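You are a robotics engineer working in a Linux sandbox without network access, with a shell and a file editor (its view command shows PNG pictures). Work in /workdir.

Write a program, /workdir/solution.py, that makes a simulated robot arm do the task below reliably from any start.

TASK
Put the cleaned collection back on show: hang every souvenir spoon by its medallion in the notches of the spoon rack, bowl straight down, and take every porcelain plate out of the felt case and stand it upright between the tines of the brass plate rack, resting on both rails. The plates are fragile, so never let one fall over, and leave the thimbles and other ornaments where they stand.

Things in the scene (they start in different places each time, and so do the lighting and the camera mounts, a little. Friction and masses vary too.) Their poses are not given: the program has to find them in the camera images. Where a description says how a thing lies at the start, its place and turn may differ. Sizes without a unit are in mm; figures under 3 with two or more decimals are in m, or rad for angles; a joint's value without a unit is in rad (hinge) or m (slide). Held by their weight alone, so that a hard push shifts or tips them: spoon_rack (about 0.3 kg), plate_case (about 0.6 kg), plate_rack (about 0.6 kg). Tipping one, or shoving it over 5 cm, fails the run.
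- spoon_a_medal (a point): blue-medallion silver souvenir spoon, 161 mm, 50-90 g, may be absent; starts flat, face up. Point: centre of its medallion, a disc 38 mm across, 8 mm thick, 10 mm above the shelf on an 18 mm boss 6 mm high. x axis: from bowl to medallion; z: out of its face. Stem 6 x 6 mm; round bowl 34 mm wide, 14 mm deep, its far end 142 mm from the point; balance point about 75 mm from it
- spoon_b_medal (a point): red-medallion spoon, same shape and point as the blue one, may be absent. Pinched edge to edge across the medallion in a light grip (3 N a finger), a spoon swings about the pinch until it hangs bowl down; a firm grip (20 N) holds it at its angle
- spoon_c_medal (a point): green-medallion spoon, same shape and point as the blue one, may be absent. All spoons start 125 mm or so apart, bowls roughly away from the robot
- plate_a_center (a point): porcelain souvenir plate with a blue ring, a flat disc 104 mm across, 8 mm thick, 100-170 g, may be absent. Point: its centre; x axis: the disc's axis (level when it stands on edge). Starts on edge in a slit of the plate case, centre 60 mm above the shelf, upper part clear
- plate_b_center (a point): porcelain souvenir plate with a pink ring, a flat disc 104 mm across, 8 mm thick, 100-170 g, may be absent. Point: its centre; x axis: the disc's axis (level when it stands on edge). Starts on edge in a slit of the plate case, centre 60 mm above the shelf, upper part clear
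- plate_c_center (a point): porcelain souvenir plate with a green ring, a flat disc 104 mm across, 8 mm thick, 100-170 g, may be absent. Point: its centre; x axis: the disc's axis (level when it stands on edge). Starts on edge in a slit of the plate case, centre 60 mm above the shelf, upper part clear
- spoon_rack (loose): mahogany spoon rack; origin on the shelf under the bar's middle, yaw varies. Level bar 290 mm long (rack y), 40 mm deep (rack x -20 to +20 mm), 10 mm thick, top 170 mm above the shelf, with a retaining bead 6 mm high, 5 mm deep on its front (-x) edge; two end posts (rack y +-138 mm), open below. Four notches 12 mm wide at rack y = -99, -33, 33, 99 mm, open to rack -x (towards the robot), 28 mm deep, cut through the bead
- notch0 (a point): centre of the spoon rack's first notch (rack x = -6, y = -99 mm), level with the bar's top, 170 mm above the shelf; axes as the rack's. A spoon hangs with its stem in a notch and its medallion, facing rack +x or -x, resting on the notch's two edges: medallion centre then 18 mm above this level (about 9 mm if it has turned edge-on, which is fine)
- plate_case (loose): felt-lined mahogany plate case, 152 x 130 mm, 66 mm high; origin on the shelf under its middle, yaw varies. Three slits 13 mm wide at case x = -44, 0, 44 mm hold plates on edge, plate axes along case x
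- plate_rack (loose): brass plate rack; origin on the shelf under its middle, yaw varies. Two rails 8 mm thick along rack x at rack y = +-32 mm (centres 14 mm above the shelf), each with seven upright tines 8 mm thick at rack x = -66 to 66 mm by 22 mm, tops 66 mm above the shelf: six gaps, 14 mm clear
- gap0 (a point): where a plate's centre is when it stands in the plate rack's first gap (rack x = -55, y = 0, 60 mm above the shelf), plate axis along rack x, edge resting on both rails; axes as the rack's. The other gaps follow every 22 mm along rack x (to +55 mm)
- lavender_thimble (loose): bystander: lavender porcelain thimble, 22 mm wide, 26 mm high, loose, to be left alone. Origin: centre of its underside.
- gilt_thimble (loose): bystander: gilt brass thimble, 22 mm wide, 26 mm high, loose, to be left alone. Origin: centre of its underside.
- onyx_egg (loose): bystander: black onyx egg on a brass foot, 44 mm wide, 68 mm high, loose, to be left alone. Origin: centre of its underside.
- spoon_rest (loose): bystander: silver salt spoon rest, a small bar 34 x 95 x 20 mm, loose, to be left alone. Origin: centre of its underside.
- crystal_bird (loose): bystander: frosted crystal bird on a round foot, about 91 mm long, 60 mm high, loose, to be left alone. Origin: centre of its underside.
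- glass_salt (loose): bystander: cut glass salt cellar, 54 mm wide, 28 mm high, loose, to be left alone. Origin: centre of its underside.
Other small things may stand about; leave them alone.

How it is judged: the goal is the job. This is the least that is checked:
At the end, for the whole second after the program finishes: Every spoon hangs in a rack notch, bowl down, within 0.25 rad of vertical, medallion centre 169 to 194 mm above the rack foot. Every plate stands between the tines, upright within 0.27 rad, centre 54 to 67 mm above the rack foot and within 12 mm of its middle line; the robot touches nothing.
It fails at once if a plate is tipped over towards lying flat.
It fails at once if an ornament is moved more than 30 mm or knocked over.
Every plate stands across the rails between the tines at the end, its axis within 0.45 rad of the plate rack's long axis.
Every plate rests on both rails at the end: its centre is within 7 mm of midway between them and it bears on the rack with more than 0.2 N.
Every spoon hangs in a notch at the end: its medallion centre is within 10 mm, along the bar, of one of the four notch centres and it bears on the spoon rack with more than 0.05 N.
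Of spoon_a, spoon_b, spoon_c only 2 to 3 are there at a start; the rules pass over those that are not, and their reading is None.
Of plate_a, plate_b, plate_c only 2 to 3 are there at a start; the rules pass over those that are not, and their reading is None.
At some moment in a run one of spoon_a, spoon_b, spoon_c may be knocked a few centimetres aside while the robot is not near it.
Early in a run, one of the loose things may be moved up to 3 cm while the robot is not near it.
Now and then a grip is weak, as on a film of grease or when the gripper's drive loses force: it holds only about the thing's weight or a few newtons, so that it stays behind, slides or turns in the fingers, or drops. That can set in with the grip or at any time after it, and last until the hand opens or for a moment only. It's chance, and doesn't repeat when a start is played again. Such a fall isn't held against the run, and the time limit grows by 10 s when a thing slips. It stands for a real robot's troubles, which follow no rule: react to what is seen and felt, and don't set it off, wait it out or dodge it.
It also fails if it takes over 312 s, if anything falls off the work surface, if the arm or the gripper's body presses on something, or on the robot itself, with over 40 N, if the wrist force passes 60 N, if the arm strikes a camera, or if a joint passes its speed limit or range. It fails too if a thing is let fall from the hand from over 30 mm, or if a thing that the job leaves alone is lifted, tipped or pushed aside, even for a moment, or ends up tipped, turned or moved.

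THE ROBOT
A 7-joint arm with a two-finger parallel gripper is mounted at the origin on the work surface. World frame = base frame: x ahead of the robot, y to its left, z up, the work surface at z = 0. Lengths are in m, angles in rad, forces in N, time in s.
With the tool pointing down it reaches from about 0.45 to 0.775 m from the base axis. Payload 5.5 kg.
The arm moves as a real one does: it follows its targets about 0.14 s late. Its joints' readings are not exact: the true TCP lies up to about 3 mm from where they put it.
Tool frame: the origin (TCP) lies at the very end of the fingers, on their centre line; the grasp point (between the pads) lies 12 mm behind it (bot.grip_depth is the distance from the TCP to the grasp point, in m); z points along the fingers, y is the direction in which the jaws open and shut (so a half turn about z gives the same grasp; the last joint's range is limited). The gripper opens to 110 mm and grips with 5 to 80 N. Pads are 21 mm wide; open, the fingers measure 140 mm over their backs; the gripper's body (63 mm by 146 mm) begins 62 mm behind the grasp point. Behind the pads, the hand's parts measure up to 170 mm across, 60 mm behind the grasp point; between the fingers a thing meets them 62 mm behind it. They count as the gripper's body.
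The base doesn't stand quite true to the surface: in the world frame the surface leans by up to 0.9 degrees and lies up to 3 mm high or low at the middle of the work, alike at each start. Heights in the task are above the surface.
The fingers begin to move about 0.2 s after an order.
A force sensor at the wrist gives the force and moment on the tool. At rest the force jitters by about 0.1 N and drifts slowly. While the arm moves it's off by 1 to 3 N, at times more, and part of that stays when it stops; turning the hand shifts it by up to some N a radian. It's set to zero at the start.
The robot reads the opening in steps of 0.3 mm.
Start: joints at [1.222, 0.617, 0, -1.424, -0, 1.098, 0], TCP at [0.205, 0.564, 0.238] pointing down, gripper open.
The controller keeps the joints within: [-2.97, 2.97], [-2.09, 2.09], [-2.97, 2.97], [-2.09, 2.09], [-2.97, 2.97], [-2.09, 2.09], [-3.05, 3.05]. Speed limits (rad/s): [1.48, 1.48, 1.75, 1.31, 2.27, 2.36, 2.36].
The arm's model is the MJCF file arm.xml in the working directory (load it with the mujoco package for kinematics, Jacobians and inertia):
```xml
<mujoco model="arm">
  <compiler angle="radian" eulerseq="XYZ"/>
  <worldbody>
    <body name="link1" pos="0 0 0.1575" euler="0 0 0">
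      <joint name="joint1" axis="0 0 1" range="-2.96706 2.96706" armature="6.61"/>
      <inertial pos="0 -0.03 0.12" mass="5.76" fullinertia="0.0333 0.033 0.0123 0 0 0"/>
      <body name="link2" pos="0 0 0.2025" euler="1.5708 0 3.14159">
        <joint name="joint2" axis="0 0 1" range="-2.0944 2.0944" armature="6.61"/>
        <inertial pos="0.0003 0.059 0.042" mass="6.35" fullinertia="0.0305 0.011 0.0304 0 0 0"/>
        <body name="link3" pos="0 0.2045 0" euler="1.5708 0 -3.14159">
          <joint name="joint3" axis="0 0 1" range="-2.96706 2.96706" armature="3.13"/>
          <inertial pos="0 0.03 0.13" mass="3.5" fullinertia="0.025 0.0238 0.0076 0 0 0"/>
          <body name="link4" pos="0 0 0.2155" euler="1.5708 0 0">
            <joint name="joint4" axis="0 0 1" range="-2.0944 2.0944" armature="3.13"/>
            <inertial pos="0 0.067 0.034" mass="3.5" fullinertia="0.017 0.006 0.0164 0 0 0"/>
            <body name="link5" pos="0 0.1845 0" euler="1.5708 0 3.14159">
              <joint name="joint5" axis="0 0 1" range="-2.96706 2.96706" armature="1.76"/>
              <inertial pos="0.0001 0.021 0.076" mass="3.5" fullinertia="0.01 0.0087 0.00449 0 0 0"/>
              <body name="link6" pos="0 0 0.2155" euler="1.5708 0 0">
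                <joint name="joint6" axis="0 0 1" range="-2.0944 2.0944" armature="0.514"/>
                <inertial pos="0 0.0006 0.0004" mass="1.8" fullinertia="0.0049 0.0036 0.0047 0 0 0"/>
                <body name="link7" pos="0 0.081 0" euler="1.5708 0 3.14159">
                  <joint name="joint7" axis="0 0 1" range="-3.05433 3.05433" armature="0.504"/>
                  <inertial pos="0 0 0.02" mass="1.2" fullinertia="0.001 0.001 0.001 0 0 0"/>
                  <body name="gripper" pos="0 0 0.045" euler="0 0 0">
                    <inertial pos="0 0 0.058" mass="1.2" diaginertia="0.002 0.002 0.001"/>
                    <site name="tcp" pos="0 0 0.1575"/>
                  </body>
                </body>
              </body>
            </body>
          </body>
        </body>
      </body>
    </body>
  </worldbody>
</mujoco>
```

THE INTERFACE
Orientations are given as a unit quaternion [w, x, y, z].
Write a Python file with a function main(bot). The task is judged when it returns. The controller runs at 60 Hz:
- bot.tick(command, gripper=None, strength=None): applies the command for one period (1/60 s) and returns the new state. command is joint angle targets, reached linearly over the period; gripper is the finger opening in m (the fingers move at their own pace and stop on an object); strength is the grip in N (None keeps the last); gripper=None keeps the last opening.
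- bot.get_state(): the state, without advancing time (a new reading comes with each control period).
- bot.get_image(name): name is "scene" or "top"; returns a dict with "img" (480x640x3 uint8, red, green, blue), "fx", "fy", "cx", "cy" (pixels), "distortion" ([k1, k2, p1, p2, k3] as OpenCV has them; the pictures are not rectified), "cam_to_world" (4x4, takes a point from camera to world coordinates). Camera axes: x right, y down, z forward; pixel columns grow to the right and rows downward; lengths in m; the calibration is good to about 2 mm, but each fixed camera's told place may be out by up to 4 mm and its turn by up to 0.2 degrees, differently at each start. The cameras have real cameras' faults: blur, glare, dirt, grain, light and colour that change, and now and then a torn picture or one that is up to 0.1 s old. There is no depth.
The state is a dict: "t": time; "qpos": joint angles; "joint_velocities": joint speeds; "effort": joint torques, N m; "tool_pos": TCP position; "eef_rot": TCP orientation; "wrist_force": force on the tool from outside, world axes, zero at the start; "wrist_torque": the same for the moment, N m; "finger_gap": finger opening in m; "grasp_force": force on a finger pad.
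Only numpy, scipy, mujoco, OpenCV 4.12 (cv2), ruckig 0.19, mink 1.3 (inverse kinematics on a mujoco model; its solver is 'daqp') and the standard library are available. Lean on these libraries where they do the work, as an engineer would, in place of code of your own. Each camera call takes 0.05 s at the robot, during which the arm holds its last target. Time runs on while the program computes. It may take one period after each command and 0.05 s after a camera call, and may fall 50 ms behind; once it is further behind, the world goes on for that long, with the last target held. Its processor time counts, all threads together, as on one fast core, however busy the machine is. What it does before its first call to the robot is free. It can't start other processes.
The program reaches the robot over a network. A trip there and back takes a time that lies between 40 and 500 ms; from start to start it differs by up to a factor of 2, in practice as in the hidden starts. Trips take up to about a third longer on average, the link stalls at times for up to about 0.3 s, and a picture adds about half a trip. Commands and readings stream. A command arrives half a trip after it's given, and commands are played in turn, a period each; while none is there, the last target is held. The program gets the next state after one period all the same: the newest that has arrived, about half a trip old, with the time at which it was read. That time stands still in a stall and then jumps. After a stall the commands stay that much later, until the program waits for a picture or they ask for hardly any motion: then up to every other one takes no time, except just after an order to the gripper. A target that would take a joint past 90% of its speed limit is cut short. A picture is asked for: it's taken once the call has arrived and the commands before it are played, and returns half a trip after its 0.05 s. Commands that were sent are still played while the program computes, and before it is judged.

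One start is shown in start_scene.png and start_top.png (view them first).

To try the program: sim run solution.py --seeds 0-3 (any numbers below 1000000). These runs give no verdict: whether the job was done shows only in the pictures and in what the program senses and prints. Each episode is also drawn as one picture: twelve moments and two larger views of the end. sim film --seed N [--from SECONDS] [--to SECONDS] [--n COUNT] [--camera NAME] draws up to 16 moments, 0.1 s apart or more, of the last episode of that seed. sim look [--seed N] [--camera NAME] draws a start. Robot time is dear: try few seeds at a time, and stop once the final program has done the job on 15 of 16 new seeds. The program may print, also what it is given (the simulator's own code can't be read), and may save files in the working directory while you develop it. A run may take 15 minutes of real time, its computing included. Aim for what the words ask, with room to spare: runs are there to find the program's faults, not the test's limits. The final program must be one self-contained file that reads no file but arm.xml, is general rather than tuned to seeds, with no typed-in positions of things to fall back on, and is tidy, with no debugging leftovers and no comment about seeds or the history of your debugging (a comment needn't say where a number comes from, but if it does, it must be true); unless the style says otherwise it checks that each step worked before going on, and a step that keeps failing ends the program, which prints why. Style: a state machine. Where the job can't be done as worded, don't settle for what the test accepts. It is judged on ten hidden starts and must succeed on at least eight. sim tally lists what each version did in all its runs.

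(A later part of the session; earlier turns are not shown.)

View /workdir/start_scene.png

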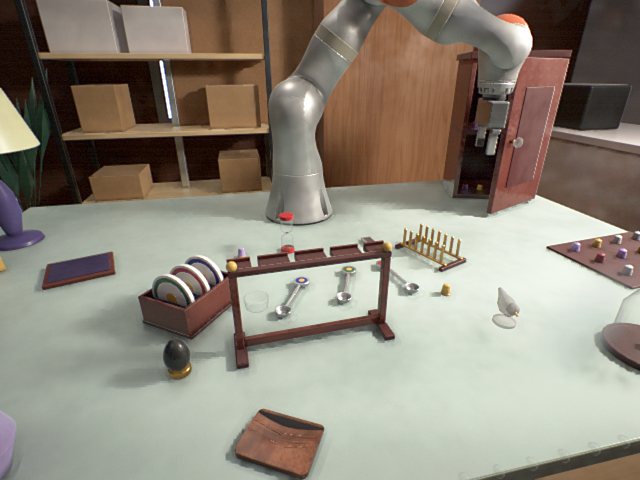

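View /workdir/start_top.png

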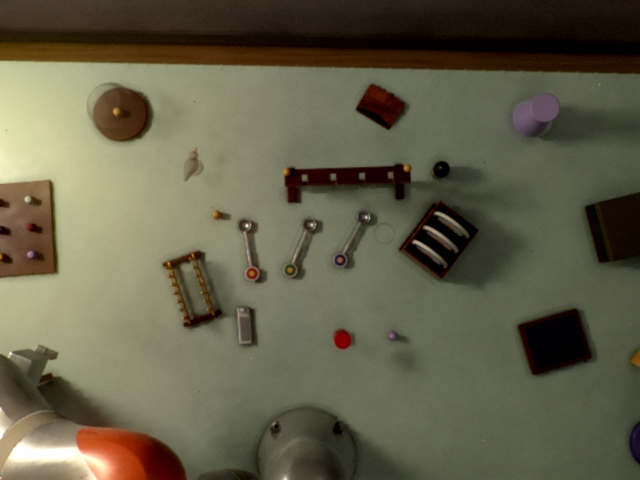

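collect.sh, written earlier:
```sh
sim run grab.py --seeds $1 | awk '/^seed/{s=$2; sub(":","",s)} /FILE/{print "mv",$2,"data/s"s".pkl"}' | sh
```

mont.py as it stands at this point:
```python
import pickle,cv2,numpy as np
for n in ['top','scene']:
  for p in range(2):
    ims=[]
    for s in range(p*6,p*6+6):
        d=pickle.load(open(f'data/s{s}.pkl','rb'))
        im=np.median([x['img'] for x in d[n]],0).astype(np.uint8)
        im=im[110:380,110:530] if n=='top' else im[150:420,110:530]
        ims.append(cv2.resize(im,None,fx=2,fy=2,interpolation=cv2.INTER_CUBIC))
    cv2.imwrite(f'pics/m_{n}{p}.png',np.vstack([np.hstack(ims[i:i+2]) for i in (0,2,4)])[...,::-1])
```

```bash
cd /workdir; sh collect.sh 24-47; cat > mont.py <<'E'
import pickle,cv2,numpy as np
def L(s,n):
    d=pickle.load(open(f'data/s{s}.pkl','rb'))
    return np.median([x['img'] for x in d[n]],0).astype(np.uint8)
for p in range(2):
    ims=[]
    for s in range(12+p*18,30+p*18):
        im=L(s,'top')[130:360,90:540]
        im=cv2.resize(im,None,fx=1.3,fy=1.3,interpolation=cv2.INTER_CUBIC);cv2.putText(im,str(s),(5,20),0,.7,(255,255,0),2)
        ims.append(im)
    cv2.imwrite(f'pics/m_top{p}.png',np.vstack([np.hstack(ims[i:i+3]) for i in range(0,18,3)])[...,::-1])
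a=cv2.resize(L(1,'scene')[200:340,210:540],None,fx=5,fy=5,interpolation=cv2.INTER_CUBIC)
b=cv2.resize(L(9,'top')[170:360,100:430],None,fx=5,fy=5,interpolation=cv2.INTER_CUBIC)
cv2.imwrite('pics/z.png',np.vstack([a,b])[...,::-1])
E
python mont.py
```

View /workdir/pics/m_top0.png

View /workdir/pics/m_top1.png

View /workdir/pics/z.png

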